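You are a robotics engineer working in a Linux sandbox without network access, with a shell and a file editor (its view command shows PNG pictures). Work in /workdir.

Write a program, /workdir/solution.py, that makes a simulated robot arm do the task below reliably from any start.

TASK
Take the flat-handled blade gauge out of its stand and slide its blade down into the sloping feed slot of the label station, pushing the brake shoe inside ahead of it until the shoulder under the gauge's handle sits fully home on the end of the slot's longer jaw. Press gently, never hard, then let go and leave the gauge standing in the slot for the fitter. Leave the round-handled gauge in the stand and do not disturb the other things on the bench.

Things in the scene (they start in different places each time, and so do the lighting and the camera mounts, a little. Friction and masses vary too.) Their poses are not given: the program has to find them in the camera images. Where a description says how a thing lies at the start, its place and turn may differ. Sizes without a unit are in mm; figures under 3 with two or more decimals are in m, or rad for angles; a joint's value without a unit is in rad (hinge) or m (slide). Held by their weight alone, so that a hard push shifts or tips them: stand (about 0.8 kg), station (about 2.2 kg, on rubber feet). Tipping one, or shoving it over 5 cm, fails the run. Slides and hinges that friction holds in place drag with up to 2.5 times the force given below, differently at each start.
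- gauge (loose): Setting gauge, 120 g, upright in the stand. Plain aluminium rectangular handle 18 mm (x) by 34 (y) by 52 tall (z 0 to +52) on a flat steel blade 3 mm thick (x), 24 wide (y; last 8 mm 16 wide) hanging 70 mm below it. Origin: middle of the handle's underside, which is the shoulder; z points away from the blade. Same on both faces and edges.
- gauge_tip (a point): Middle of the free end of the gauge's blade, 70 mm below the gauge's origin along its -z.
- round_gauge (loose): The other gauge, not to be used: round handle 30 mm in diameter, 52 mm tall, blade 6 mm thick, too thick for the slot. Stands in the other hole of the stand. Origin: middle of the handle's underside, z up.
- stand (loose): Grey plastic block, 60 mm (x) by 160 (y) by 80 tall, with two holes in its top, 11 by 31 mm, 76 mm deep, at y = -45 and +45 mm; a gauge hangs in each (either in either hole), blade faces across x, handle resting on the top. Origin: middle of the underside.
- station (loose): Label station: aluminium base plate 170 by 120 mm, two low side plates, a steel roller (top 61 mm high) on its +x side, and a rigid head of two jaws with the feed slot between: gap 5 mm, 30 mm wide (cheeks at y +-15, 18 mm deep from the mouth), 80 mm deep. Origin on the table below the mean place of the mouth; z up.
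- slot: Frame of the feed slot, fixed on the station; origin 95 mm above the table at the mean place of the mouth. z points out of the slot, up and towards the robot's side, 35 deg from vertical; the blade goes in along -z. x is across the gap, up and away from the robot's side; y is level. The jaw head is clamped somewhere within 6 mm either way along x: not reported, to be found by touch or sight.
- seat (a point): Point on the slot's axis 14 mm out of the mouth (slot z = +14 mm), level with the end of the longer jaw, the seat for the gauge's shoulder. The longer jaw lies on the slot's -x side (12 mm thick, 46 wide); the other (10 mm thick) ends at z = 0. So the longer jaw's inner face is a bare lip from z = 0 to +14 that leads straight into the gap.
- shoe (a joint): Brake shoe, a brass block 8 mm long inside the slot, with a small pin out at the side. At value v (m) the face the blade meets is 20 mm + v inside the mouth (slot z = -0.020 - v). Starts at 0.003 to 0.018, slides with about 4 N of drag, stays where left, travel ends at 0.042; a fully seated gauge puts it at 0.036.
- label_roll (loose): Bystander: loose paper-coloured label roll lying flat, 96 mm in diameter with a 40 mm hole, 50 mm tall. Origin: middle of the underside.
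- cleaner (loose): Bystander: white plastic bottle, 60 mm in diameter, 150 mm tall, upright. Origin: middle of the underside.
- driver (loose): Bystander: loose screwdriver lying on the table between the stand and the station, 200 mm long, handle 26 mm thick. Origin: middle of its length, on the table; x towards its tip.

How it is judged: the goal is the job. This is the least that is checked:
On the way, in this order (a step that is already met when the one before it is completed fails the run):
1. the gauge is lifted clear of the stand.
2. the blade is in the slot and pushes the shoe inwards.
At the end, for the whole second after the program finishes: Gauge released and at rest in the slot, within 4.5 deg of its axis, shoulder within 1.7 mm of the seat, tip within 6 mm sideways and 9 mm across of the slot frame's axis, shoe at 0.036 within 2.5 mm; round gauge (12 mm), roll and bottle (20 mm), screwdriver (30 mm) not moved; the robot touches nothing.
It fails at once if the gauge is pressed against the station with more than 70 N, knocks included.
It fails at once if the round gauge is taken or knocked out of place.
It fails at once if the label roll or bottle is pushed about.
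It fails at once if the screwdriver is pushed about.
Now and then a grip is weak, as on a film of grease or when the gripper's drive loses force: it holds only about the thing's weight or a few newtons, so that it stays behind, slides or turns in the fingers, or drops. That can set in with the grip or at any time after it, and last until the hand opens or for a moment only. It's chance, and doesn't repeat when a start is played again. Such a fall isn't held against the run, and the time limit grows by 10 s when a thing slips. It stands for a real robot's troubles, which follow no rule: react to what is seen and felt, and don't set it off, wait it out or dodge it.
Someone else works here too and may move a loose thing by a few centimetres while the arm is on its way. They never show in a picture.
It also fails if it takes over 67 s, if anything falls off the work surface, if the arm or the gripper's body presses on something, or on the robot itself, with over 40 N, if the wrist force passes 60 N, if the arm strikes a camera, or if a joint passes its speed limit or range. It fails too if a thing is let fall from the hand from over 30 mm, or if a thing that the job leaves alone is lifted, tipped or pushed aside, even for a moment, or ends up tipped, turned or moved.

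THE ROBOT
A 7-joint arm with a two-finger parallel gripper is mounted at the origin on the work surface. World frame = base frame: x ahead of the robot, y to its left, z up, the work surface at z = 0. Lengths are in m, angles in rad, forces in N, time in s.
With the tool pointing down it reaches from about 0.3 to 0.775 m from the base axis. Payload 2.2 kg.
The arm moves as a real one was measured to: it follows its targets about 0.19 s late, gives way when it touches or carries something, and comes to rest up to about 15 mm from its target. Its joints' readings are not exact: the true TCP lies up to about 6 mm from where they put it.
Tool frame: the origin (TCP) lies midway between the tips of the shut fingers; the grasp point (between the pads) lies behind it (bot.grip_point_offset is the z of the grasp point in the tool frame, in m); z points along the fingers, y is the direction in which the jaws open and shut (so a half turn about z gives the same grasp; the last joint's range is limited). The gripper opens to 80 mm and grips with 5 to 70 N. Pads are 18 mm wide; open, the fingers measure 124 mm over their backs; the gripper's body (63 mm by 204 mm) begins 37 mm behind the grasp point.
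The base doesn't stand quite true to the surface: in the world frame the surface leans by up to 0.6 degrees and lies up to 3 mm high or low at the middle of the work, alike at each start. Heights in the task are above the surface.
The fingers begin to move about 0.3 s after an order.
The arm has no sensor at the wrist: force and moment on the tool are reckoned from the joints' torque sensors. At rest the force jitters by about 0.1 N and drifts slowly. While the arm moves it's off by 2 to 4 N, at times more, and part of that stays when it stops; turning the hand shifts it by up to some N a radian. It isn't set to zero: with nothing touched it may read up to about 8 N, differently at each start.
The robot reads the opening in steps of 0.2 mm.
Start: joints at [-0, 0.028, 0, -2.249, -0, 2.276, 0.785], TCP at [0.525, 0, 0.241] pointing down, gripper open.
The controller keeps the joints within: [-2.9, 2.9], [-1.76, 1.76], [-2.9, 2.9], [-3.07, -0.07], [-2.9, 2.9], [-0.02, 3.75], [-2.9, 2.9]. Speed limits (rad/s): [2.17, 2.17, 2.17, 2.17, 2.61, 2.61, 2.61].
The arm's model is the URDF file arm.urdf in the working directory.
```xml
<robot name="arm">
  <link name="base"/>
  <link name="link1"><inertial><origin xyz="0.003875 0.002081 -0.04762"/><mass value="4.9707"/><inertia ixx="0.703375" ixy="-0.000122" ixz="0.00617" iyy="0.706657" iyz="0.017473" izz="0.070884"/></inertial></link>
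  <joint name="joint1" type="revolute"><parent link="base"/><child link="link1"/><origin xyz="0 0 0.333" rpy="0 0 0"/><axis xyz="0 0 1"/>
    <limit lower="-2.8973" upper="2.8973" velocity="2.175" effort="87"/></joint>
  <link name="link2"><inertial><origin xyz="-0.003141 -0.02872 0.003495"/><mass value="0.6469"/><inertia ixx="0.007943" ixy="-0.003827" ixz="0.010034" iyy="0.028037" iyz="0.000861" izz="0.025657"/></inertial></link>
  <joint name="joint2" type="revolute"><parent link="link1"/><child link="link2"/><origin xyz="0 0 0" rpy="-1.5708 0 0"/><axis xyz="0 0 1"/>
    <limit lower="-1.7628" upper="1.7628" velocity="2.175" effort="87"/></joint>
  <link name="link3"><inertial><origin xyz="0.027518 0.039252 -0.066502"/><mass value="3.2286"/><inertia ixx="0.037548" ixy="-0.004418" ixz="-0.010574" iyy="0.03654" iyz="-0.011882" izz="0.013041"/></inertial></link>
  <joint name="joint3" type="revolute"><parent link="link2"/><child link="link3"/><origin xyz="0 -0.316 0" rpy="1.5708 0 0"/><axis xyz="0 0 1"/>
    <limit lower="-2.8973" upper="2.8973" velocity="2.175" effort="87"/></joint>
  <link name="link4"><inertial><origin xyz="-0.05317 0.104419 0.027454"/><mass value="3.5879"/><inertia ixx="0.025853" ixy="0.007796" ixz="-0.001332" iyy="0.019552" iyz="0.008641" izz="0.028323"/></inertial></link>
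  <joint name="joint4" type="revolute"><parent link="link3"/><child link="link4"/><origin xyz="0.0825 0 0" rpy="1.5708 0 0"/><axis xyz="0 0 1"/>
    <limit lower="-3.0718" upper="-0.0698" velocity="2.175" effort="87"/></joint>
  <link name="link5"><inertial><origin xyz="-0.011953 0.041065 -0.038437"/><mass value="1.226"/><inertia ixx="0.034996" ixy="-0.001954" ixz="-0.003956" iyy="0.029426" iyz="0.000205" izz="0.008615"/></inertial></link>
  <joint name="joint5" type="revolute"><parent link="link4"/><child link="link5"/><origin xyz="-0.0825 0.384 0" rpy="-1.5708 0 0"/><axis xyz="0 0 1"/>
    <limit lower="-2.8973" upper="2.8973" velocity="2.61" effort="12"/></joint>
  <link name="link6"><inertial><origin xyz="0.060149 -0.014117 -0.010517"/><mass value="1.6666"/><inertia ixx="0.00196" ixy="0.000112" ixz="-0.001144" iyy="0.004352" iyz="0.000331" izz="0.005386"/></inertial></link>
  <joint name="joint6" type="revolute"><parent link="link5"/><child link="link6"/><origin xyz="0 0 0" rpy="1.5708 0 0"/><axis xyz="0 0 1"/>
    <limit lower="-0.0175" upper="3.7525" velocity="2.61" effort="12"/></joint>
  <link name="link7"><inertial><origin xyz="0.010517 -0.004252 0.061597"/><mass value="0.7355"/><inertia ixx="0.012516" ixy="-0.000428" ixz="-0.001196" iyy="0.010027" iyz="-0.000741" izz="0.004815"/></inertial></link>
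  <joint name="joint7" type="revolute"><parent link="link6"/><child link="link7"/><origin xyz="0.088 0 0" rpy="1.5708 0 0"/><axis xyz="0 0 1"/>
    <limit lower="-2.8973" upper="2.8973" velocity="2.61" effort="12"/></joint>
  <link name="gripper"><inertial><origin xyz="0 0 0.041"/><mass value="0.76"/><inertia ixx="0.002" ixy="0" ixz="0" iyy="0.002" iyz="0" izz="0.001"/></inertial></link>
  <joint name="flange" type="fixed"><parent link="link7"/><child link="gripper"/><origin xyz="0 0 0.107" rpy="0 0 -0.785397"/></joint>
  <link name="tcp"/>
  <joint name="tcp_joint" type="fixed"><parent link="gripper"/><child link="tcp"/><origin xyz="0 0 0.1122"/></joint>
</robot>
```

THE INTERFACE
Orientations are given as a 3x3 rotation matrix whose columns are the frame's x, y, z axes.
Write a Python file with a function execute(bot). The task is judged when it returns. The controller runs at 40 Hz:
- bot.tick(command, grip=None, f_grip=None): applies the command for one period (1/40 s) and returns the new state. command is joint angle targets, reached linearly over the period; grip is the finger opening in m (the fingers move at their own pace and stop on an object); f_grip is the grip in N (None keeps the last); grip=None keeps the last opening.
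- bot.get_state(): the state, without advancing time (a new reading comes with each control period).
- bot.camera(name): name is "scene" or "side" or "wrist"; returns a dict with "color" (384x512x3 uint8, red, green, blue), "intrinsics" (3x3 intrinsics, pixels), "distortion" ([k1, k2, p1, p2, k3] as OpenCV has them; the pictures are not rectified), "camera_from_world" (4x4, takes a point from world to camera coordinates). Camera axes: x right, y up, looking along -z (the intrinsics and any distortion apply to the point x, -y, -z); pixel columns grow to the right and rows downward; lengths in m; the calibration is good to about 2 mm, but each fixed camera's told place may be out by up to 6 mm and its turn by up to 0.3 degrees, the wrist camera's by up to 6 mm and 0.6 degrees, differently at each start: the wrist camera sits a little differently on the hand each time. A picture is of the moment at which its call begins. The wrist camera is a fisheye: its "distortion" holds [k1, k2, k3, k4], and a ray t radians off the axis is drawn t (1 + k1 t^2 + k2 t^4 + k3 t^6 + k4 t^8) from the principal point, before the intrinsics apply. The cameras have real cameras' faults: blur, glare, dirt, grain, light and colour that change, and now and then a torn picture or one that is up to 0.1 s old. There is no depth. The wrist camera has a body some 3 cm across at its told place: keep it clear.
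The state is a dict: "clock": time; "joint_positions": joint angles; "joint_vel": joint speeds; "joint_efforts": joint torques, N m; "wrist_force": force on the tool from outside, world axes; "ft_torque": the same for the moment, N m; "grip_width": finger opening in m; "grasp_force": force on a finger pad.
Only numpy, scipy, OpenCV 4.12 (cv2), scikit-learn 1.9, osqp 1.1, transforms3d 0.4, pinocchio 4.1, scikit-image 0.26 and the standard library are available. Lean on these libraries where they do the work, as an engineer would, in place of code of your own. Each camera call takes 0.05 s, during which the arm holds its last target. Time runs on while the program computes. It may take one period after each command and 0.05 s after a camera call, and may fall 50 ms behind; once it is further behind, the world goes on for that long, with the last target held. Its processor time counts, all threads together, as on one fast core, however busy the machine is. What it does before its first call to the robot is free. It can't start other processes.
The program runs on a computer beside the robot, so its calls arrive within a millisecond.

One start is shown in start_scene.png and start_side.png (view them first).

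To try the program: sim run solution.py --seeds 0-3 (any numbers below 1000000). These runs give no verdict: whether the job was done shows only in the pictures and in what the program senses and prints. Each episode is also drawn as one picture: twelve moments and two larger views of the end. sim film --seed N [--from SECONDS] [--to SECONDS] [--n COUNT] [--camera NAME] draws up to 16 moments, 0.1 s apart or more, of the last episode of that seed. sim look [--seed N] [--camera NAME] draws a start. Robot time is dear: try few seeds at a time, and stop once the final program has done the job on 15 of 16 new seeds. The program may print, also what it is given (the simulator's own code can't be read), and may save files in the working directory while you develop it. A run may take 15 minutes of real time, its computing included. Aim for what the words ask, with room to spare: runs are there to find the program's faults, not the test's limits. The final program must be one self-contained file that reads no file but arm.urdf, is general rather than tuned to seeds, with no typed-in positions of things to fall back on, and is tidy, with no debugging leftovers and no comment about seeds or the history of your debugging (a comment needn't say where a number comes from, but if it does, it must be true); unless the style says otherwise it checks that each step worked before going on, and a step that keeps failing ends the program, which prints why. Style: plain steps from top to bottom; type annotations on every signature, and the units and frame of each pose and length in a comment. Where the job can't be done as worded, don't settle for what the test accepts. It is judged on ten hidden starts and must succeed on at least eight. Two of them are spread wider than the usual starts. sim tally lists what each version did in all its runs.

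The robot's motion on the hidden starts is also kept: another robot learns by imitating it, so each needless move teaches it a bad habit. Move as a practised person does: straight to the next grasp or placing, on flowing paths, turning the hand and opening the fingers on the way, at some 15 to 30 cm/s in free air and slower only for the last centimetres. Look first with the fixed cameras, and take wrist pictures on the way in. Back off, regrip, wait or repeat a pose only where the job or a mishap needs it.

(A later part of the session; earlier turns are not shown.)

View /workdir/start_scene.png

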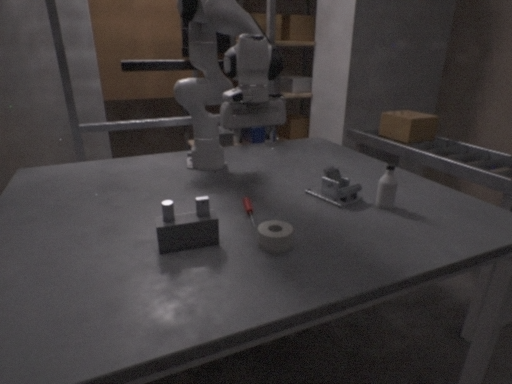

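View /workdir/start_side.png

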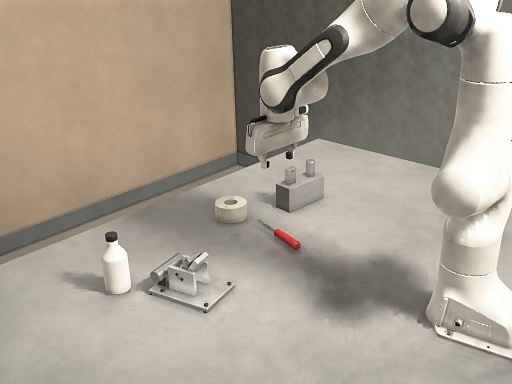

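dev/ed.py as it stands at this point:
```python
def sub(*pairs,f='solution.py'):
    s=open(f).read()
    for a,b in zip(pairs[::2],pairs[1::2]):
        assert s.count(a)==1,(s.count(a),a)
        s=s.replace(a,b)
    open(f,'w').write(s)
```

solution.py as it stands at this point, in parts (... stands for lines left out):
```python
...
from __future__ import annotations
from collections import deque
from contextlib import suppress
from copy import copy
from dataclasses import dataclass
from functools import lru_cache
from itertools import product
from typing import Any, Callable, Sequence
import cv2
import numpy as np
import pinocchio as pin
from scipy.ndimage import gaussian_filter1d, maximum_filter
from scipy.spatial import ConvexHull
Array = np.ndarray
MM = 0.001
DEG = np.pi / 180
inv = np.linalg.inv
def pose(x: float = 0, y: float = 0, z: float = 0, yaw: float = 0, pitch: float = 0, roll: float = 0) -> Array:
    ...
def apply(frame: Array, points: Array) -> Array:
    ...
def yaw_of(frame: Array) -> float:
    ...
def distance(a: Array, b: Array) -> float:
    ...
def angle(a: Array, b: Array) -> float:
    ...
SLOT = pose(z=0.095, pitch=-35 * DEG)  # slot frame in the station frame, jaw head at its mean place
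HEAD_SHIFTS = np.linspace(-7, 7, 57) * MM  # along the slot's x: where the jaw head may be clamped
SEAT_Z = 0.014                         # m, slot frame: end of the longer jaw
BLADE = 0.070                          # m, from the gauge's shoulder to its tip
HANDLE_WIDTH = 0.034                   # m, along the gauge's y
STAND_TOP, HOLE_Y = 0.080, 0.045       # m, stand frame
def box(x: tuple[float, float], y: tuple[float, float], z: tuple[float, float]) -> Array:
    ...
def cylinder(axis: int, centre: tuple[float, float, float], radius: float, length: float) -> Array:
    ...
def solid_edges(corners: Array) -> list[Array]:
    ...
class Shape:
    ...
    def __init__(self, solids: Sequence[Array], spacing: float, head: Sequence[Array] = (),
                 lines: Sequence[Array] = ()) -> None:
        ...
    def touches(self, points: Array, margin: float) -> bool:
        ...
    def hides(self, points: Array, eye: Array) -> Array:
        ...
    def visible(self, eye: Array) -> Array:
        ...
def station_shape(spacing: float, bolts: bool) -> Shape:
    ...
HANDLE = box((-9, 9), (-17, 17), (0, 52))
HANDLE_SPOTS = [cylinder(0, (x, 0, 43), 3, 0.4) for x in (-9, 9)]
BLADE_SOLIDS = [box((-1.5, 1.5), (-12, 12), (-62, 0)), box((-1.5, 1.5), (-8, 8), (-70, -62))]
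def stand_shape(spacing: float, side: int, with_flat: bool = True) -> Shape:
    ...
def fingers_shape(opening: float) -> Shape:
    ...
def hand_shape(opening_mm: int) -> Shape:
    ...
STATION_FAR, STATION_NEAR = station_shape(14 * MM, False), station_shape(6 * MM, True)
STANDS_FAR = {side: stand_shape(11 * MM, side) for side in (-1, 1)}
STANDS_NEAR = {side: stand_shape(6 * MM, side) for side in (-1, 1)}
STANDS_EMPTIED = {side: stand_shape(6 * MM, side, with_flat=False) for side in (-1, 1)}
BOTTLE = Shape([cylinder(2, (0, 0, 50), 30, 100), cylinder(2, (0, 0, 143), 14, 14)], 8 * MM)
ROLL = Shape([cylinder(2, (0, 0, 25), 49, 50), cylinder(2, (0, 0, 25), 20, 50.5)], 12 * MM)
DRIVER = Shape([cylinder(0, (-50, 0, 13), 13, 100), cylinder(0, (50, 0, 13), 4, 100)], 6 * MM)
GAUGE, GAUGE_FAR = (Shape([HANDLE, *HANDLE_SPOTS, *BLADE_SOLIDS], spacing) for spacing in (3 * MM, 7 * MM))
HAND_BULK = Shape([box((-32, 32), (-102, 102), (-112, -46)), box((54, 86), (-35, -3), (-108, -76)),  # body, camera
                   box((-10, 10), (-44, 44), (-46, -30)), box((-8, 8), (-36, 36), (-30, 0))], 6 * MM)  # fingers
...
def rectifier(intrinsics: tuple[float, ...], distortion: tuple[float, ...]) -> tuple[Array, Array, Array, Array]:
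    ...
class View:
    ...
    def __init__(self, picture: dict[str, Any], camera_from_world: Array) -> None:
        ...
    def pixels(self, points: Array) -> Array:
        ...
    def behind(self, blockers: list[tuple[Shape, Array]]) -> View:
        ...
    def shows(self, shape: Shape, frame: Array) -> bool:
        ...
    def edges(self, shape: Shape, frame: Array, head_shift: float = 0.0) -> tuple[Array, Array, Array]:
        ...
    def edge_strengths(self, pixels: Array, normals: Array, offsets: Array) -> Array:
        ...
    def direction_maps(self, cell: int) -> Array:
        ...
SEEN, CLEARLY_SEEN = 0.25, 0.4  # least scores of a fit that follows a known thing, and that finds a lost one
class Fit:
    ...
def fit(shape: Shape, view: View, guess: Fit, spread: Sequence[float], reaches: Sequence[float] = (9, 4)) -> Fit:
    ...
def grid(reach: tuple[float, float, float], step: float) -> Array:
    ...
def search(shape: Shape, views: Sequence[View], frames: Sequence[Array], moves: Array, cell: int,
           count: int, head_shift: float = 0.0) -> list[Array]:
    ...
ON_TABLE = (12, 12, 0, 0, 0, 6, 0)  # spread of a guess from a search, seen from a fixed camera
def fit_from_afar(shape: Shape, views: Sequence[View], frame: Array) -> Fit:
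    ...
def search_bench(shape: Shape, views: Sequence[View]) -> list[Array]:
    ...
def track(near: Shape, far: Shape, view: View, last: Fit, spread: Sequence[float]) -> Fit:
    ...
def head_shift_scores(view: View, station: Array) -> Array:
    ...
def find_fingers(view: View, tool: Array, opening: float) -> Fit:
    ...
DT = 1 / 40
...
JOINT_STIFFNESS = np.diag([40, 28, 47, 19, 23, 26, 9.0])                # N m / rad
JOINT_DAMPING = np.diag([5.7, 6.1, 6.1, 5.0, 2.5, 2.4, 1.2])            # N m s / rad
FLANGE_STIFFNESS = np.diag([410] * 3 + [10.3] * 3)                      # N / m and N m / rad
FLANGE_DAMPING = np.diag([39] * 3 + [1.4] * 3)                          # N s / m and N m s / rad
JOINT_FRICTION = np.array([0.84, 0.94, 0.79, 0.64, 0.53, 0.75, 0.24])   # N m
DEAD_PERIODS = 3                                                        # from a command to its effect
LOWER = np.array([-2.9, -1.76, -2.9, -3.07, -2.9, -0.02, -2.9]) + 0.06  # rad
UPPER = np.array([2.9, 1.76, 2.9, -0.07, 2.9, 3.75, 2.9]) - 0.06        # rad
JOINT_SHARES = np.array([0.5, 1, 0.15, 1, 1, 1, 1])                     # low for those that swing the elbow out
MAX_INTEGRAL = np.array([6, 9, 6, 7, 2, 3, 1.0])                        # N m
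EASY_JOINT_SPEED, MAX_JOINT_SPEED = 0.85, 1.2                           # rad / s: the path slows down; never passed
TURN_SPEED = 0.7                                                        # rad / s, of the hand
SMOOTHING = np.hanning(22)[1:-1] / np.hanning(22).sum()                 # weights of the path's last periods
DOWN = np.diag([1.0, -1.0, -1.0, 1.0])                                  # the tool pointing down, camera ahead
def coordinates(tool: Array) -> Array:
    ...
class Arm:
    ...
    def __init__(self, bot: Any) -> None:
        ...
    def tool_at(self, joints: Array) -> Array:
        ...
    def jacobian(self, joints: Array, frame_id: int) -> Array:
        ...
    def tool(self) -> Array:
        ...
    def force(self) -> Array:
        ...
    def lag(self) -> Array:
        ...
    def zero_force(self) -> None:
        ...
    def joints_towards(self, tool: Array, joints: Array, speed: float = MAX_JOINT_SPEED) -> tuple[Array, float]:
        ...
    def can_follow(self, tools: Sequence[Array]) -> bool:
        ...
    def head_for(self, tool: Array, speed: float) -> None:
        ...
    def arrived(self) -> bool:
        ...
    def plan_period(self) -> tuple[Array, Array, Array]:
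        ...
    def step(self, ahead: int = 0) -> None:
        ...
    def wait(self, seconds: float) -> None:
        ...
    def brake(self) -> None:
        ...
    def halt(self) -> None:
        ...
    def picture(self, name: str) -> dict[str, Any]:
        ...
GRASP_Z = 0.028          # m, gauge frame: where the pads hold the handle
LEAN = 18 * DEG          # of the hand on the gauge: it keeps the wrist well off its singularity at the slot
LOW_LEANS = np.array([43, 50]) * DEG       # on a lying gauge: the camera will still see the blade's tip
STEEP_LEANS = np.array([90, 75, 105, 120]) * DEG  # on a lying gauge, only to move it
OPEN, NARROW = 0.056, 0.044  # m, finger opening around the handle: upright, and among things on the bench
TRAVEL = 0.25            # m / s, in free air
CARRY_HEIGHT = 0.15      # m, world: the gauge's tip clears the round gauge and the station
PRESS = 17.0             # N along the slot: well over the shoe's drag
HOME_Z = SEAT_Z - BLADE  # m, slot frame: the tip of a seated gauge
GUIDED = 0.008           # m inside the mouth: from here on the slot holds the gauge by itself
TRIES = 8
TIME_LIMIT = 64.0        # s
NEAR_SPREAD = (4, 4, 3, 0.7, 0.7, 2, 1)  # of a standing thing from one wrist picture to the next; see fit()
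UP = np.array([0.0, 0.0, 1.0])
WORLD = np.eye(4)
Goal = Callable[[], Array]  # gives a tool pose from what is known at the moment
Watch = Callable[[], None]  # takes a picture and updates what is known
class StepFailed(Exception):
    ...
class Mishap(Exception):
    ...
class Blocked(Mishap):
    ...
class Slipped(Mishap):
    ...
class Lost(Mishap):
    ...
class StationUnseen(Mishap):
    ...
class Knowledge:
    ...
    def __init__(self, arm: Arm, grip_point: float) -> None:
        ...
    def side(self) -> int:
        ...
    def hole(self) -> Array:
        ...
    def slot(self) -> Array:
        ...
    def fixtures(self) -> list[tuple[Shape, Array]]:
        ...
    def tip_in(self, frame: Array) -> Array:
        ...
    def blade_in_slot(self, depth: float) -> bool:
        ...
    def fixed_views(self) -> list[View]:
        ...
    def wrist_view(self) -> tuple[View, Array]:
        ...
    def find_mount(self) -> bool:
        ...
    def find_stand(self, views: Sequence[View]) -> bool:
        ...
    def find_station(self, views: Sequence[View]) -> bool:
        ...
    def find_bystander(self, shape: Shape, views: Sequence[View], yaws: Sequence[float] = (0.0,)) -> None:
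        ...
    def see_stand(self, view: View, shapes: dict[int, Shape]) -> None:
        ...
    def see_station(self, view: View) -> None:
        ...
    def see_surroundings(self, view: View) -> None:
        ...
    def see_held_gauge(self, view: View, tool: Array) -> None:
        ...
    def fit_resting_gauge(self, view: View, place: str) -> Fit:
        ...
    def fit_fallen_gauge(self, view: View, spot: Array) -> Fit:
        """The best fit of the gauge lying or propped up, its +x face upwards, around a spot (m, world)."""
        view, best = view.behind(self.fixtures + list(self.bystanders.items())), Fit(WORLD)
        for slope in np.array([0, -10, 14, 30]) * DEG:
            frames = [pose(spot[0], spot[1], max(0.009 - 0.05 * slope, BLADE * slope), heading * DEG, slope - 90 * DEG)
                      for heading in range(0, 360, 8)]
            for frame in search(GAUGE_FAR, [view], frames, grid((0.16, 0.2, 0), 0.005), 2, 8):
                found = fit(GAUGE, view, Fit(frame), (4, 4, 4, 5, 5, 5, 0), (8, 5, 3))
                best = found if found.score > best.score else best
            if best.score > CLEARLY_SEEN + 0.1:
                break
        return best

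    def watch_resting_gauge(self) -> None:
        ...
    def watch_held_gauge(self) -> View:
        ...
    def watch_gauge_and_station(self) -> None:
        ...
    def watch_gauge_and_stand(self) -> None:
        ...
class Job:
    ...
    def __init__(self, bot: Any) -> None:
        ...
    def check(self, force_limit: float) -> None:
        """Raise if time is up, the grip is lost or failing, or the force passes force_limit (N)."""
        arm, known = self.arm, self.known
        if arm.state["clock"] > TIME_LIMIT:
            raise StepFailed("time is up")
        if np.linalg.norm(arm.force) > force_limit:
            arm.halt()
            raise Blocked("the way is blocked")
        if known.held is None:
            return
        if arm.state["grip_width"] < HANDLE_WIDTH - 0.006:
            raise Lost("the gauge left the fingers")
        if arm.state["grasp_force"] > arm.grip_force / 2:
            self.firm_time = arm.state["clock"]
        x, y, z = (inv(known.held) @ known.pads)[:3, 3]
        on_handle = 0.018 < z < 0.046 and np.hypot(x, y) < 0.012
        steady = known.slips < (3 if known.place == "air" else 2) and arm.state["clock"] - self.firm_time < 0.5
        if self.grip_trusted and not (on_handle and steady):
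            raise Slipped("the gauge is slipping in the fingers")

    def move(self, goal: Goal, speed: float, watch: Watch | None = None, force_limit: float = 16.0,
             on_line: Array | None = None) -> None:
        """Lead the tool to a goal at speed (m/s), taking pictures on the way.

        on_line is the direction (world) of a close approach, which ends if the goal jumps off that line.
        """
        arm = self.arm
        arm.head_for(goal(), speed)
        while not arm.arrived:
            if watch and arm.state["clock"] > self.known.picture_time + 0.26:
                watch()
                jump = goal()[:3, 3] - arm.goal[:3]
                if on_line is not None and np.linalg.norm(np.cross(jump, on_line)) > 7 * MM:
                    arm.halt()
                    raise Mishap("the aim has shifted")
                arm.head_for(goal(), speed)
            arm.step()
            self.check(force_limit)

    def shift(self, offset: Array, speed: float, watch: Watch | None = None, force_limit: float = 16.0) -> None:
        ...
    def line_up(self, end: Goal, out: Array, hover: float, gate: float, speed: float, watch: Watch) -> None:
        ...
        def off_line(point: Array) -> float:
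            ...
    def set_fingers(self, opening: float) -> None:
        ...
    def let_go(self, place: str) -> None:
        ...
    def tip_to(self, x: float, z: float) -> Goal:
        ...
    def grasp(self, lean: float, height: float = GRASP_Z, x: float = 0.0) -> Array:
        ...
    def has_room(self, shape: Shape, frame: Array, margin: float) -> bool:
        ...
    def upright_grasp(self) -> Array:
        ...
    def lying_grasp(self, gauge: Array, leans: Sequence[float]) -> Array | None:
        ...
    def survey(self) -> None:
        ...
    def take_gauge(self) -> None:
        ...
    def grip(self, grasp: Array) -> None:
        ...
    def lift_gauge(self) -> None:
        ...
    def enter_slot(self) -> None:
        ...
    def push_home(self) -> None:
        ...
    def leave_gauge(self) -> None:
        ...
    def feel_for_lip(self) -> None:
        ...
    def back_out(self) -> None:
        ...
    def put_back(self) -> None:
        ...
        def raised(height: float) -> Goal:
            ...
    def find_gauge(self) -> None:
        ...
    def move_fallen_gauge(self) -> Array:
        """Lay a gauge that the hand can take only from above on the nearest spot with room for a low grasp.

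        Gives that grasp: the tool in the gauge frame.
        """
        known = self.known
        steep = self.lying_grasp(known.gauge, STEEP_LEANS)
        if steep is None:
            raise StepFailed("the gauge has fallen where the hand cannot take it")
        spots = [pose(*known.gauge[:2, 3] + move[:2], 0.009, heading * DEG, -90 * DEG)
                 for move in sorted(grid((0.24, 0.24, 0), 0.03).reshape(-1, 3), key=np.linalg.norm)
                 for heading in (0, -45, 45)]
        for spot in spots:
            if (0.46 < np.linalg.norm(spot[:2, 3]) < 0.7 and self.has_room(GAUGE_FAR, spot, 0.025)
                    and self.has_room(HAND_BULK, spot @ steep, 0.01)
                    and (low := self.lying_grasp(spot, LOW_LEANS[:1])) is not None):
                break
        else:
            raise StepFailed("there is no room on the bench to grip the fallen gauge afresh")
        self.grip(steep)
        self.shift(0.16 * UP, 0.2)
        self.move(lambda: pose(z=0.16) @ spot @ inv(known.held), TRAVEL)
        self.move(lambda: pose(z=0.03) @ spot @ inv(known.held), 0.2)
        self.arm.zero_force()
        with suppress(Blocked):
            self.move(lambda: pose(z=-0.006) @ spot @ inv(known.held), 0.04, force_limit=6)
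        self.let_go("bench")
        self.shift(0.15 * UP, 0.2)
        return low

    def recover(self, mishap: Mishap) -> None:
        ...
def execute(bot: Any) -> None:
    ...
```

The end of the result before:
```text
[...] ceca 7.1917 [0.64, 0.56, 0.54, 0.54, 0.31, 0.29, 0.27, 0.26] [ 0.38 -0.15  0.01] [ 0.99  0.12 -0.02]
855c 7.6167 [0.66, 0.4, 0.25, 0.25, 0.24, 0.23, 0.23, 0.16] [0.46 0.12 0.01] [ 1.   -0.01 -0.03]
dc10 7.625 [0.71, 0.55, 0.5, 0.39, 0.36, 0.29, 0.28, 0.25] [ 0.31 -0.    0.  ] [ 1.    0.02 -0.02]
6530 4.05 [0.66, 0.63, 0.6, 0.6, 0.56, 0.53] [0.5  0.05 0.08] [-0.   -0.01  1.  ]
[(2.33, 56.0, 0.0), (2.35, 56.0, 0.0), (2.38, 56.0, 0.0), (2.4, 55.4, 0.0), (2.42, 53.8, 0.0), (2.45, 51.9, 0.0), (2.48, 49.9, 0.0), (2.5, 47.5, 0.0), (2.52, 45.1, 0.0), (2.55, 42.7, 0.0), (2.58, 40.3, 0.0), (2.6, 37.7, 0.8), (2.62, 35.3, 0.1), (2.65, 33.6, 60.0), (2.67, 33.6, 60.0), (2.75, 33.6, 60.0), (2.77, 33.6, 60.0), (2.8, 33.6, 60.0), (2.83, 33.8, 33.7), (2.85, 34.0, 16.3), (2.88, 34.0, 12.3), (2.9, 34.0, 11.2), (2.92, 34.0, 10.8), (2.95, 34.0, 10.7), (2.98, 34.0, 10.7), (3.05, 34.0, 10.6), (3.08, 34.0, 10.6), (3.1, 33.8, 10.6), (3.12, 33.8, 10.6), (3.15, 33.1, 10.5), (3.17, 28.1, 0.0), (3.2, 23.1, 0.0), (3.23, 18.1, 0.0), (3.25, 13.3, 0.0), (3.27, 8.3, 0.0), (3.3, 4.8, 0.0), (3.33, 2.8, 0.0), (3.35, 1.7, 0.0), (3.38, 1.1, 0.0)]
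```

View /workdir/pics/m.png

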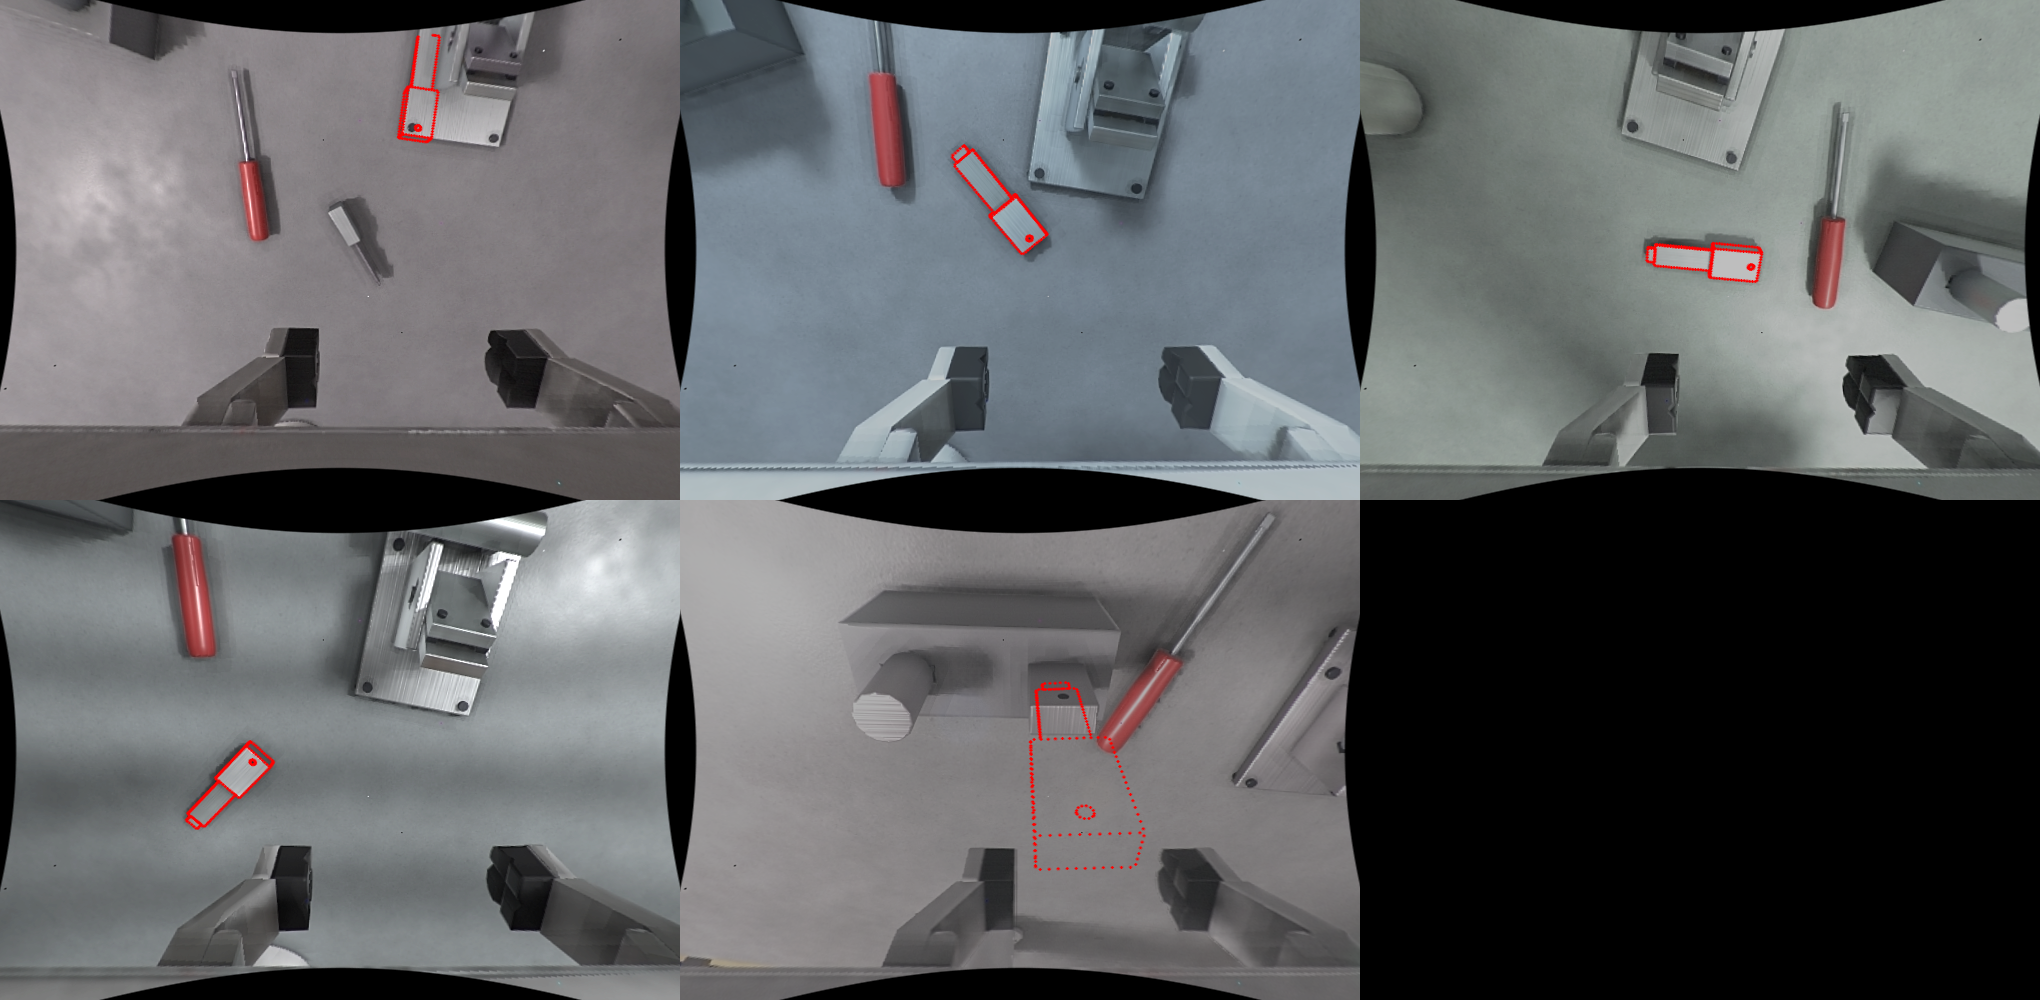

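```bash
cd /workdir; python3 - <<'E'
import sys;sys.path.insert(0,'dev')
from ed import sub
sub("""                best = found if found.score > best.score else best
            if best.score > CLEARLY_SEEN + 0.1:
                break
        return best""","""                handle = apply(found.frame, 0.026 * UP[None])
                on_a_thing = any(shape.touches(apply(inv(place), handle), 0.02) for shape, place in things)
                best = found if found.score > best.score and not on_a_thing else best
            if best.score > CLEARLY_SEEN + 0.1:  # stricter than elsewhere: anything on the bench may mimic it
                return best
        return Fit(WORLD)""",
"        view, best = view.behind(self.fixtures + list(self.bystanders.items())), Fit(WORLD)","        things = self.fixtures + list(self.bystanders.items())\n        view, best = view.behind(things), Fit(WORLD)",
"""        steady = known.slips < (3 if known.place == "air" else 2) and arm.state["clock"] - self.firm_time < 0.5
        if self.grip_trusted and not (on_handle and steady):
""","""        # Over the stand a fresh grip costs little; further on, a slip that soon ends is only allowed for.
        most_slips, longest_weak = (1, 0.0) if known.place == "stand" else (2, 0.5)
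        steady = known.slips <= most_slips and arm.state["clock"] - self.firm_time <= longest_weak
        if self.grip_trusted and not (on_handle and steady):
            if known.place != "air":
                arm.halt()
""",
"""                arm.halt()
                self.let_go("slot")
""","""                arm.halt()
                self.let_go("slot")
                known.watch_resting_gauge()
""",
"        self.grip(steep)\n","        self.grip(steep)\n        self.grip_trusted = False\n")
E
cat solution.py; awk 'length>120{print FILENAME": "FNR}' solution.py
```

```text
"""Take the flat-handled blade gauge from its stand and seat it in the label station's feed slot.

Lengths are in m, angles in rad, forces in N and times in s, unless a comment says mm or px.
A pose is a 4x4 matrix that takes points from a thing's own frame (as the task defines it) to the
world frame, or to the frame that its comment names.
"""
from __future__ import annotations

from collections import deque
from contextlib import suppress
from copy import copy
from dataclasses import dataclass
from functools import lru_cache
from itertools import product
from typing import Any, Callable, Sequence

import cv2
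import numpy as np
import pinocchio as pin
from scipy.ndimage import gaussian_filter1d, maximum_filter
from scipy.spatial import ConvexHull

Array = np.ndarray
MM = 0.001
DEG = np.pi / 180
inv = np.linalg.inv


def pose(x: float = 0, y: float = 0, z: float = 0, yaw: float = 0, pitch: float = 0, roll: float = 0) -> Array:
    """The pose at (x, y, z) in m, turned about z, then the new y, then the new x, in rad."""
    matrix = np.eye(4)
    matrix[:3, :3] = pin.rpy.rpyToMatrix(float(roll), float(pitch), float(yaw))
    matrix[:3, 3] = x, y, z
    return matrix


def apply(frame: Array, points: Array) -> Array:
    """Points (m) of a frame, in the frame that its pose is given in."""
    return points @ frame[:3, :3].T + frame[:3, 3]


def yaw_of(frame: Array) -> float:
    """The heading (rad) of a frame whose y axis is about level."""
    return float(np.arctan2(-frame[0, 1], frame[1, 1]))


def distance(a: Array, b: Array) -> float:
    """The distance (m) between two poses' origins."""
    return float(np.linalg.norm(a[:3, 3] - b[:3, 3]))


def angle(a: Array, b: Array) -> float:
    """The turn (rad) between two poses."""
    return float(np.linalg.norm(pin.log3(a[:3, :3].T @ b[:3, :3])))


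# ---------------------------------------------------------------- shapes of the things

SLOT = pose(z=0.095, pitch=-35 * DEG)  # slot frame in the station frame, jaw head at its mean place
HEAD_SHIFTS = np.linspace(-7, 7, 57) * MM  # along the slot's x: where the jaw head may be clamped
SEAT_Z = 0.014                         # m, slot frame: end of the longer jaw
BLADE = 0.070                          # m, from the gauge's shoulder to its tip
HANDLE_WIDTH = 0.034                   # m, along the gauge's y
STAND_TOP, HOLE_Y = 0.080, 0.045       # m, stand frame


def box(x: tuple[float, float], y: tuple[float, float], z: tuple[float, float]) -> Array:
    """Corners (m) of a box, from its limits in mm."""
    return np.array(list(product(x, y, z))) * MM


def cylinder(axis: int, centre: tuple[float, float, float], radius: float, length: float) -> Array:
    """Corners (m) of a prism that stands for a cylinder along axis 0, 1 or 2, from sizes in mm."""
    turn = np.arange(12) * np.pi / 6
    corners = [(end * length / 2, radius * np.cos(a), radius * np.sin(a)) for end in (-1, 1) for a in turn]
    return (np.roll(corners, axis, axis=1) + centre) * MM


def solid_edges(corners: Array) -> list[Array]:
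    """A convex solid's edges, each as four rows: its two ends (m) and the normals of its two faces."""
    hull, edges = ConvexHull(corners), []
    for face, corner in product(range(len(hull.simplices)), range(3)):
        other = hull.neighbors[face, corner]
        normals = hull.equations[[face, other], :3]
        if face < other and normals[0] @ normals[1] < 0.999:
            edges.append(np.vstack([corners[np.delete(hull.simplices[face], corner)], normals]))
    return edges


class Shape:
    """Convex solids with sample points along their edges; all in m, in the thing's own frame."""

    def __init__(self, solids: Sequence[Array], spacing: float, head: Sequence[Array] = (),
                 lines: Sequence[Array] = ()) -> None:
        """The solids in head may lie shifted along the slot's x; lines, if given, replace the solids' edges."""
        edges = [(np.vstack([ends, (0, 0, 1), (0, 0, -1)]), False) for ends in lines]
        edges = edges or [(edge, on_head) for on_head, group in ((False, solids), (True, head))
                          for solid in group for edge in solid_edges(solid)]
        samples = []
        for (start, end, normal_a, normal_b), on_head in edges:
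            length = np.linalg.norm(end - start)
            count = max(1, round(length / spacing))
            samples += [np.r_[start + share * (end - start), (end - start) / length, normal_a, normal_b, on_head,
                              min(1.0, length / spacing)] for share in (np.arange(count) + 0.5) / count]
        table = np.array(samples)
        self.points, self.tangents, self.normals_a, self.normals_b = np.split(table[:, :12], 4, axis=1)
        self.on_head, self.weights = table[:, 12], table[:, 13]
        self.rounded = np.sum(self.normals_a * self.normals_b, axis=1) > 0.8
        planes = [np.unique(ConvexHull(solid).equations.round(7), axis=0) for solid in [*solids, *head]]
        self.planes = np.vstack(planes)
        self.first_planes = np.cumsum([0] + [len(p) for p in planes[:-1]])

    def touches(self, points: Array, margin: float) -> bool:
        """Whether any of the points (m, own frame) is within margin (m) of a solid."""
        heights = self.planes[:, :3] @ points.T + self.planes[:, 3:]
        return bool(np.any(np.maximum.reduceat(heights, self.first_planes) < margin))

    def hides(self, points: Array, eye: Array) -> Array:
        """Which points lie behind or inside a solid, seen from the eye (both m, own frame)."""
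        here = self.planes[:, :3] @ points.T + self.planes[:, 3:] + 0.1 * MM
        slope = (self.planes[:, :3] @ eye + self.planes[:, 3])[:, None] - here + 1e-12
        crossing = -here / slope
        enter = np.maximum.reduceat(np.where(slope < 0, crossing, 0), self.first_planes).clip(min=0)
        leave = np.minimum.reduceat(np.where(slope > 0, crossing, 1), self.first_planes).clip(max=1)
        return np.any(enter < leave, axis=0)

    def visible(self, eye: Array) -> Array:
        """Indices of the samples that show as edges from the eye (m, own frame)."""
        rays = eye - self.points
        front_a, front_b = np.sum(rays * self.normals_a, axis=1) > 0, np.sum(rays * self.normals_b, axis=1) > 0
        facing = np.flatnonzero(np.where(self.rounded, front_a != front_b, front_a | front_b))
        return facing[~self.hides(self.points[facing], eye)]


def station_shape(spacing: float, bolts: bool) -> Shape:
    """Plate, side plates, roller and jaw head; the bolt heads show only from near."""
    body = [box((-65.5, 104.5), (-60, 60), (2, 9.7)), cylinder(1, (88.3, 0, 45), 16, 99),
            box((-12.4, 62), (24, 32.5), (9.7, 72.5)), box((-12.4, 62), (-32.5, -24), (9.7, 72.5))]
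    head = [box((-14.5, -2.5), (-23, 23), (-80, 14)), box((2.5, 12.5), (-23, 23), (-80, 0))]
    if bolts:
        body += [cylinder(2, (x, y, 11.5), 4.4, 3.6) for x in (-55.7, 69.7) for y in (-49.7, 49.7)]
        head += [cylinder(0, (13.6, y, -12), 3.4, 2.2) for y in (-16.5, 16.5)]
        head += [box((-2.5, 2.5), y, (-18, 0)) for y in ((-23, -15), (15, 23))]
    return Shape(body, spacing, [apply(SLOT, solid) for solid in head])


HANDLE = box((-9, 9), (-17, 17), (0, 52))
HANDLE_SPOTS = [cylinder(0, (x, 0, 43), 3, 0.4) for x in (-9, 9)]
BLADE_SOLIDS = [box((-1.5, 1.5), (-12, 12), (-62, 0)), box((-1.5, 1.5), (-8, 8), (-70, -62))]


def stand_shape(spacing: float, side: int, with_flat: bool = True) -> Shape:
    """The stand with the round gauge in it; the flat gauge belongs in its +y hole (side 1) or -y hole (-1)."""
    solids = [box((-30, 30), (-80, 80), (0, 80)), cylinder(2, (0, -45 * side, 106), 15.2, 52)]
    return Shape(solids + [HANDLE + (0, side * HOLE_Y, STAND_TOP)] * with_flat, spacing)


def fingers_shape(opening: float) -> Shape:
    """The edges of the fingertips that the wrist camera sees, in the tool frame, at an opening in m."""
    tip, back = (8, 9.3, -2.6), (-8.1, 7.8, -18)  # mm, with y from the pad's face
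    chains = [[(7.2, 0, -1.8), tip, (8.2, 13.9, -3.1), (7.8, 14.2, -16.6)], [tip, (8, 9.4, -16.7), (8.2, 0, -17)],
              [(-8.2, 0, -10), (-8.2, 0, -17.8), back, (8.3, 7.9, -17.5), (9.4, 17.5, -33.3)],
              [back, (-8.8, 11.5, -26.1)]]
    lines = [(np.array(ends) * MM + (0, opening / 2, 0)) * (1, side, 1)
             for side in (-1, 1) for chain in chains for ends in zip(chain, chain[1:])]
    return Shape([box((-32, 10), (-102, 102), (-110, -46))], 2 * MM, lines=lines)


@lru_cache
def hand_shape(opening_mm: int) -> Shape:
    """A little more than the fingers and the gripper's body, in the tool frame."""
    half = opening_mm / 2
    finger = [box((-9.5, 9.5), (half + 0.3, half + 15), (-19, 1)),
              np.vstack([box((-9.5, 9.5), (half + 7, half + 16), (-18, -17)),
                         box((-12, 12), (half + 7, half + 28), (-48, -36))])]
    return Shape([box((-32, 13), (-102, 102), (-110, -45)), *finger, *(s * (1, -1, 1) for s in finger)], 1.0)


STATION_FAR, STATION_NEAR = station_shape(14 * MM, False), station_shape(6 * MM, True)
STANDS_FAR = {side: stand_shape(11 * MM, side) for side in (-1, 1)}
STANDS_NEAR = {side: stand_shape(6 * MM, side) for side in (-1, 1)}
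STANDS_EMPTIED = {side: stand_shape(6 * MM, side, with_flat=False) for side in (-1, 1)}
BOTTLE = Shape([cylinder(2, (0, 0, 50), 30, 100), cylinder(2, (0, 0, 143), 14, 14)], 8 * MM)
ROLL = Shape([cylinder(2, (0, 0, 25), 49, 50), cylinder(2, (0, 0, 25), 20, 50.5)], 12 * MM)
DRIVER = Shape([cylinder(0, (-50, 0, 13), 13, 100), cylinder(0, (50, 0, 13), 4, 100)], 6 * MM)
GAUGE, GAUGE_FAR = (Shape([HANDLE, *HANDLE_SPOTS, *BLADE_SOLIDS], spacing) for spacing in (3 * MM, 7 * MM))
HAND_BULK = Shape([box((-32, 32), (-102, 102), (-112, -46)), box((54, 86), (-35, -3), (-108, -76)),  # body, camera
                   box((-10, 10), (-44, 44), (-46, -30)), box((-8, 8), (-36, 36), (-30, 0))], 6 * MM)  # fingers

# ---------------------------------------------------------------- finding shapes in pictures


@lru_cache
def rectifier(intrinsics: tuple[float, ...], distortion: tuple[float, ...]) -> tuple[Array, Array, Array, Array]:
    """Pinhole intrinsics (px), the two maps that rectify to them, and the mask of pixels that hold picture."""
    old, fisheye = np.reshape(intrinsics, (3, 3)), len(distortion) == 4
    size = (680, 500) if fisheye else (512, 384)
    new = np.array([[old[0, 0], 0, size[0] / 2], [0, old[0, 0], size[1] / 2], [0, 0, 1]])
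    make_maps = cv2.fisheye.initUndistortRectifyMap if fisheye else cv2.initUndistortRectifyMap
    columns, rows = make_maps(old, np.array(distortion), np.eye(3), new, size, cv2.CV_32FC1)
    valid = (columns > 4) & (columns < 507) & (rows > 4) & (rows < 379)
    valid[[0, -1]] = valid[:, [0, -1]] = False
    return new, columns, rows, valid


class View:
    """The gradients of one rectified picture, in units of its noise, with the camera that took it."""

    def __init__(self, picture: dict[str, Any], camera_from_world: Array) -> None:
        intrinsics, columns, rows, self.valid = rectifier(tuple(np.ravel(picture["intrinsics"])),
                                                          tuple(np.ravel(picture["distortion"])))
        grey = cv2.cvtColor(picture["color"].astype(np.float32), cv2.COLOR_RGB2GRAY)
        grey = cv2.remap(cv2.GaussianBlur(np.sqrt(grey + 10), (0, 0), 0.7), columns, rows, cv2.INTER_LINEAR,
                         borderMode=cv2.BORDER_REPLICATE)
        gradient = cv2.merge([cv2.Sobel(grey, cv2.CV_32F, 1, 0), cv2.Sobel(grey, cv2.CV_32F, 0, 1)])
        noise = np.median(np.abs(gradient[100:-60:4, 100:-100:4]))
        self.gradient = gradient / np.float32(max(noise, 0.06))
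        self.projection = intrinsics @ np.diag([1, -1, -1]) @ camera_from_world[:3]  # world (m) to px
        self.eye = inv(camera_from_world)[:3, 3]                                     # m, world
        self.blockers: list[tuple[Shape, Array]] = []                                # shapes and their poses
        self.maps: dict[int, Array] = {}

    def pixels(self, points: Array) -> Array:
        """Where points (m, world) are drawn, in px."""
        drawn = points @ self.projection[:, :3].T + self.projection[:, 3]
        return drawn[..., :2] / drawn[..., 2:].clip(min=0.01)

    def behind(self, blockers: list[tuple[Shape, Array]]) -> View:
        """This view with more shapes, at their poses, marked as hiding what is in or behind them."""
        view = copy(self)
        view.blockers = self.blockers + blockers
        return view

    def shows(self, shape: Shape, frame: Array) -> bool:
        """Whether enough of a shape is in the picture to fit it."""
        return len(self.edges(shape, frame)[0]) > 0.35 * len(shape.visible(apply(inv(frame), self.eye)))

    def edges(self, shape: Shape, frame: Array, head_shift: float = 0.0) -> tuple[Array, Array, Array]:
        """A shape's samples in sight: their indices, places (m, world) and unit normals in the picture."""
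        index = shape.visible(apply(inv(frame), self.eye))
        points = apply(frame, shape.points[index] + np.outer(shape.on_head[index] * head_shift, SLOT[:3, 0]))
        pixels = self.pixels(points)
        along = self.pixels(points + MM * shape.tangents[index] @ frame[:3, :3].T) - pixels
        normals = along[:, ::-1] * (1, -1) / (np.linalg.norm(along, axis=1, keepdims=True) + 1e-9)
        columns, rows = pixels.clip(0, np.array(self.valid.shape[::-1]) - 1).astype(int).T
        keep = self.valid[rows, columns]
        for blocker, blocker_frame in self.blockers:
            keep &= ~blocker.hides(apply(inv(blocker_frame), points), apply(inv(blocker_frame), self.eye))
        return index[keep], points[keep], normals[keep]

    def edge_strengths(self, pixels: Array, normals: Array, offsets: Array) -> Array:
        """For each sample and offset (px) along its normal: 0 where there is no edge, up to 1 at a clear one."""
        along = normals[:, ::-1] * (1, -1)
        spots = (pixels[:, None, None] + offsets[:, None, None] * normals[:, None, None]
                 + np.array([-2.0, 0.0, 2.0])[:, None] * along[:, None, None]).astype(np.float32)
        gradient = cv2.remap(self.gradient, spots.reshape(len(pixels), -1, 2), None, cv2.INTER_LINEAR)
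        gradient = gradient.reshape(spots.shape).sum(axis=2) / 3
        across = np.abs(np.einsum("nok,nk->no", gradient, normals))
        askew = np.abs(np.einsum("nok,nk->no", gradient, along))
        peak = across >= maximum_filter(across, size=(1, 7))
        peak[:, [0, -1]] = False
        return peak * across ** 2 / (across ** 2 + 25 + 6 * askew ** 2)

    def direction_maps(self, cell: int) -> Array:
        """For 8 directions of an edge's normal, how well the picture agrees, in cells of some px a side."""
        if cell not in self.maps:
            x, y = cv2.split(self.gradient)
            scale = self.valid / (x * x + y * y + 40)
            cos, sin = (cv2.GaussianBlur(cv2.resize(part * scale, None, fx=1 / cell, fy=1 / cell,
< truncated lines 270-925 >
...----------------------------------------- choosing a grasp

    def grasp(self, lean: float, height: float = GRASP_Z, x: float = 0.0) -> Array:
        """The tool in the gauge frame: pads on the handle's edges at x and height (m), hand leaning to +x."""
        return pose(x, 0, height, pitch=lean) @ DOWN @ inv(self.known.pads)

    def has_room(self, shape: Shape, frame: Array, margin: float) -> bool:
        """Whether a shape at a pose keeps out of the bench, and margin (m) away from the things on it."""
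        points = apply(frame, shape.points)
        things = self.known.fixtures + list(self.known.bystanders.items())
        return points[:, 2].min() > -4 * MM and not any(thing.touches(apply(inv(place), points), margin)
                                                        for thing, place in things)

    def upright_grasp(self) -> Array:
        """The tool in the gauge frame, for taking the gauge from the stand or the slot."""
        known = self.known
        if known.place == "slot":
            return self.grasp(np.arcsin(np.clip(-known.gauge[:3, 0] @ self.arm.tool[:3, 2], 0, 0.7)))  # as it leans
        x, y, _ = apply(inv(known.gauge), known.bystanders[BOTTLE][:3, 3])
        if -0.06 < x < 0.085 and abs(y) < 0.14:
            return self.grasp(0.0, 0.041)  # the gripper's body stays above the bottle
        return self.grasp(np.interp(np.linalg.norm(known.gauge[:2, 3]), (0.66, 0.77), (LEAN, 0)))  # leaning costs reach

    def lying_grasp(self, gauge: Array, leans: Sequence[float]) -> Array | None:
        """The tool in the frame of a lying gauge, at the first of the leans (rad) that has room and is in reach."""
        for lean, height in product(leans, (GRASP_Z, 0.039)):
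            grasp = self.grasp(lean, height, 0.004)
            tool = gauge @ grasp
            if self.has_room(HAND_BULK, tool, 0.0) and self.arm.can_follow([pose(z=0.17) @ tool, tool]):
                return grasp
        return None

    # ------------------------------------------------------------ the steps

    def survey(self) -> None:
        """Before moving: find the wrist camera's true mount, the stand, the station and the bottle."""
        known = self.known
        for _ in range(3):
            views = known.fixed_views()
            if known.find_stand(views) and known.find_station(views) and known.find_mount():
                known.find_bystander(BOTTLE, views)
                return
        raise StepFailed("the cameras do not show the stand, the station and the fingers clearly")

    def take_gauge(self) -> None:
        """Grip the gauge, wherever it rests, in a way that serves for the slot."""
        known = self.known
        if known.place != "bench":
            self.grip(self.upright_grasp())
            return
        grasp = self.lying_grasp(known.gauge, LOW_LEANS)
        self.grip(self.move_fallen_gauge() if grasp is None else grasp)

    def grip(self, grasp: Array) -> None:
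        """Come down over the handle to a grasp (the tool in the gauge frame) and close the fingers."""
        arm, known, watch = self.arm, self.known, self.known.watch_resting_gauge
        if known.place == "bench":
            arm.opening, out, hover = NARROW, UP, 0.17
        else:
            arm.opening, out, hover = OPEN, known.gauge[:3, 2], 0.075
        self.line_up(lambda: known.gauge @ grasp, out, hover, 0.042, 0.1, watch)
        if known.picture_time - known.gauge_seen > 0.7:
            raise Lost("the gauge is not to be seen where it should rest")
        arm.zero_force()
        self.move(lambda: known.gauge @ grasp, 0.08, watch, force_limit=10, on_line=out)
        self.set_fingers(0.0)
        if abs(arm.state["grip_width"] - HANDLE_WIDTH) > 2 * MM:
            raise Lost("the fingers did not close on the flat handle")
        if arm.state["grasp_force"] < arm.grip_force / 2:
            self.set_fingers(NARROW)
            raise Mishap("the grip is weak")
        known.held = inv(grasp)  # the pads have centred and squared the handle
        known.held[[0, 2], 3] = (inv(arm.tool) @ known.gauge)[[0, 2], 3]
        known.slips, self.grip_trusted, self.firm_time = 0, True, arm.state["clock"]

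    def lift_gauge(self) -> None:
        """Draw the gauge straight up to carrying height; from the bench higher, as its blade will swing down."""
        known = self.known
        height = CARRY_HEIGHT + 0.05 * (known.place == "bench")
        self.shift((height - known.tip_in(WORLD)[2]) * UP, 0.2, known.watch_held_gauge)
        known.place = "air"

    def enter_slot(self) -> None:
        """Pass the end of the longer jaw with room to spare, lay the tip on its lip and slide into the gap."""
        known, watch = self.known, self.known.watch_gauge_and_station
        self.line_up(self.tip_to(0.0025, 0), known.slot[:3, 2], 0.055, 0.023, 0.055, watch)
        if known.picture_time - known.station_seen > 0.4:
            raise StationUnseen("the wrist camera does not show the station")
        if known.picture_time - known.gauge_seen > 0.7:
            raise Slipped("the wrist camera does not show the gauge in the fingers")
        self.arm.zero_force()
        if self.missed_slot:
            self.feel_for_lip()
        else:
            self.move(self.tip_to(0.0025, 0.012), 0.03, watch, force_limit=9, on_line=known.slot[:3, 2])
            self.move(self.tip_to(-0.002, 0.004), 0.024, watch, force_limit=9, on_line=known.slot[:3, 2])
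        self.move(self.tip_to(-0.001, -0.02), 0.03, watch, force_limit=9, on_line=known.slot[:3, 2])
        if not known.blade_in_slot(0.0):
            raise Blocked("the blade is not in the slot")
        known.place = "slot"

    def push_home(self) -> None:
        """Push the shoe ahead of the blade until the shoulder bears on the seat, and ease off."""
        arm, known = self.arm, self.known
        arm.push_axis, unloaded = known.slot[:3, 2], arm.integral
        try:
            self.move(self.tip_to(0, HOME_Z + 0.005), 0.03, known.watch_held_gauge, force_limit=24)
            arm.head_for(self.tip_to(0, HOME_Z - 0.015)(), 0.015)
            depths = deque([np.inf], 6)  # m, slot z of the tip over the last periods
            while arm.force @ arm.push_axis < PRESS or depths[0] - depths[-1] > 0.3 * MM:
                arm.step()
                self.check(force_limit=30)
                depths.append(known.tip_in(known.slot)[2])
                if depths[-1] < HOME_Z - 0.004 or arm.arrived:
                    raise Slipped("the hand goes on without meeting the seat")
        finally:
            arm.halt()
            arm.push_axis, arm.integral = np.zeros(3), unloaded
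        known.watch_gauge_and_station()
        if not known.blade_in_slot(-HOME_Z - 0.003):
            raise (Slipped if known.slips else Blocked)("the gauge stopped short of the seat")

    def leave_gauge(self) -> None:
        """Let go, draw back along the slot, and see that the gauge has stayed home."""
        known = self.known
        self.let_go("slot")
        self.shift(0.07 * known.slot[:3, 2], 0.15)
        self.arm.wait(0.5)
        for _ in range(3):
            known.watch_resting_gauge()
            if known.gauge_seen == known.picture_time and known.blade_in_slot(-HOME_Z - 0.003):
                return
        if known.gauge_seen != known.picture_time:
            raise Lost("the gauge is not to be seen in the slot")
        raise Mishap("the gauge has not stayed home")

    # ------------------------------------------------------------ after a mishap

    def feel_for_lip(self) -> None:
        """Find the longer jaw's lip by touch, sweeping the tip across from over the shorter jaw."""
        arm, known = self.arm, self.known
        self.move(self.tip_to(0.009, 0.02), 0.04)
        self.move(self.tip_to(0.009, 0.007), 0.03, force_limit=9)
        arm.head_for(self.tip_to(-0.02, 0.007)(), 0.012)
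        arm.wait(0.4)
        arm.zero_force()
        while arm.force @ known.slot[:3, 0] < 3.5 and arm.lag @ known.slot[:3, 0] < 3 * MM:
            arm.step()
            self.check(force_limit=9)
            if arm.arrived:
                raise Blocked("the blade does not meet the lip")
        arm.halt()
        known.felt_shift += known.tip_in(known.slot)[0] + MM

    def back_out(self) -> None:
        """Draw the held gauge's tip out of the station's way, if it is there."""
        x, y, z = self.known.tip_in(self.known.slot)
        if np.hypot(x, y) < 0.05 and z < 0.028:
            self.shift((0.028 - z) * self.known.slot[:3, 2], 0.08, force_limit=35)
            self.known.place = "air"

    def put_back(self) -> None:
        """Hang a gauge that is badly held in its hole again, to grip it afresh."""
        known, watch = self.known, self.known.watch_gauge_and_stand

        def raised(height: float) -> Goal:
            """The goal that holds the gauge upright, height (m) above where it hangs in the hole."""
            return lambda: known.hole @ pose(z=height) @ inv(known.held)

        if not self.arm.can_follow([raised(BLADE)(), raised(0)()]):
            raise StepFailed("the gauge slips in the fingers and cannot be put down")
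        self.back_out()
        if np.hypot(*known.tip_in(known.hole)[:2]) > 0.03:
            self.shift(max(0.0, CARRY_HEIGHT - known.tip_in(WORLD)[2]) * UP, 0.15, watch)
            self.move(raised(CARRY_HEIGHT - STAND_TOP + BLADE), 0.2, watch)
        self.line_up(raised(0), known.hole[:3, 2], BLADE + 0.03, BLADE + 0.012, 0.06, watch)
        self.arm.zero_force()
        with suppress(Blocked):
            self.move(raised(0.03), 0.05, watch, force_limit=9)
            self.move(raised(0.003), 0.06, watch, force_limit=9)
        if known.tip_in(known.hole)[2] > -0.025:
            self.shift(0.02 * UP, 0.08)
            raise Slipped("the blade missed the stand's hole")
        self.let_go("stand")

    def find_gauge(self) -> None:
        """Open the fingers and find where the gauge has come to rest, from higher up if need be."""
        arm, known = self.arm, self.known
        spot = known.tip_in(WORLD) if known.held is not None else known.gauge[:3, 3]
        places = [place for place, frame in (("stand", known.hole), ("slot", known.slot))
                  if np.linalg.norm(spot[:2] - frame[:2, 3]) < 0.06]
        known.held = None
        self.set_fingers(OPEN)
        for height, back in ((None, 0.0), (0.26, 0.07), (0.34, 0.12)):  # m: of the tool, and behind the spot
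            if height:
                self.shift(max(0.0, 0.2 - arm.lead[2]) * UP, 0.15)
                self.move(lambda: pose(max(spot[0] - back, 0.35), spot[1], height) @ DOWN, TRAVEL)
                arm.wait(0.5)
            view, _ = known.wrist_view()
            fits = {place: known.fit_resting_gauge(view, place) for place in places}
            if height:
                known.see_surroundings(view)
                fits["bench"] = known.fit_fallen_gauge(view, spot - (0.04, 0, 0))
            place = max(fits, key=lambda name: fits[name].score, default=None)
            if place and fits[place].score > CLEARLY_SEEN:
                known.place, known.gauge, known.gauge_seen = place, fits[place].frame, known.picture_time
                return
        raise StepFailed("the gauge is nowhere to be seen")

    def move_fallen_gauge(self) -> Array:
        """Lay a gauge that the hand can take only from above on the nearest spot with room for a low grasp.

        Gives that grasp: the tool in the gauge frame.
        """
        known = self.known
        steep = self.lying_grasp(known.gauge, STEEP_LEANS)
        if steep is None:
            raise StepFailed("the gauge has fallen where the hand cannot take it")
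        spots = [pose(*known.gauge[:2, 3] + move[:2], 0.009, heading * DEG, -90 * DEG)
                 for move in sorted(grid((0.24, 0.24, 0), 0.03).reshape(-1, 3), key=np.linalg.norm)
                 for heading in (0, -45, 45)]
        for spot in spots:
            if (0.46 < np.linalg.norm(spot[:2, 3]) < 0.7 and self.has_room(GAUGE_FAR, spot, 0.025)
                    and self.has_room(HAND_BULK, spot @ steep, 0.01)
                    and (low := self.lying_grasp(spot, LOW_LEANS[:1])) is not None):
                break
        else:
            raise StepFailed("there is no room on the bench to grip the fallen gauge afresh")
        self.grip(steep)
        self.grip_trusted = False
        self.shift(0.16 * UP, 0.2)
        self.move(lambda: pose(z=0.16) @ spot @ inv(known.held), TRAVEL)
        self.move(lambda: pose(z=0.03) @ spot @ inv(known.held), 0.2)
        self.arm.zero_force()
        with suppress(Blocked):
            self.move(lambda: pose(z=-0.006) @ spot @ inv(known.held), 0.04, force_limit=6)
        self.let_go("bench")
        self.shift(0.15 * UP, 0.2)
        return low

    def recover(self, mishap: Mishap) -> None:
        """Get back to where the steps can be taken up again."""
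        arm, known = self.arm, self.known
        if isinstance(mishap, Lost):
            self.find_gauge()
        elif isinstance(mishap, Slipped) or not self.grip_trusted and known.held is not None:
            self.grip_trusted = False
            if known.blade_in_slot(GUIDED):
                arm.halt()
                self.let_go("slot")
                known.watch_resting_gauge()
            else:
                self.put_back()
        elif isinstance(mishap, StationUnseen):
            self.shift(0.08 * UP, 0.15)
            arm.wait(0.5)
            if not known.find_station(known.fixed_views()):
                raise StationUnseen("no camera shows the station")
        elif isinstance(mishap, Blocked):
            if known.held is None:
                self.shift(0.04 * UP, 0.1, force_limit=35)
            else:
                self.missed_slot = self.missed_slot or np.linalg.norm(known.tip_in(known.slot)) < 0.025
                self.back_out()


def execute(bot: Any) -> None:
    """Do the job; after a mishap, take the steps up again from where the gauge then is."""
    cv2.setNumThreads(1)
    job = Job(bot)
    known, mishap = job.known, None
    try:
        job.survey()
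        for _ in range(TRIES):
            try:
                if mishap:
                    job.recover(mishap)
                if known.held is None:
                    job.take_gauge()
                if known.place in ("stand", "bench"):
                    job.lift_gauge()
                if known.place == "air":
                    job.enter_slot()
                job.push_home()
                job.leave_gauge()
                print("The gauge stands seated in the slot.")
                return
            except Mishap as caught:
                job.arm.brake()
                print(f"Mishap: {caught}.")
                mishap = caught
        raise StepFailed(f"{TRIES} tries failed, the last because {mishap}")
    except StepFailed as failure:
        job.arm.brake()
        job.arm.wait(0.6)
        print(f"Stopped: {failure}.")
```

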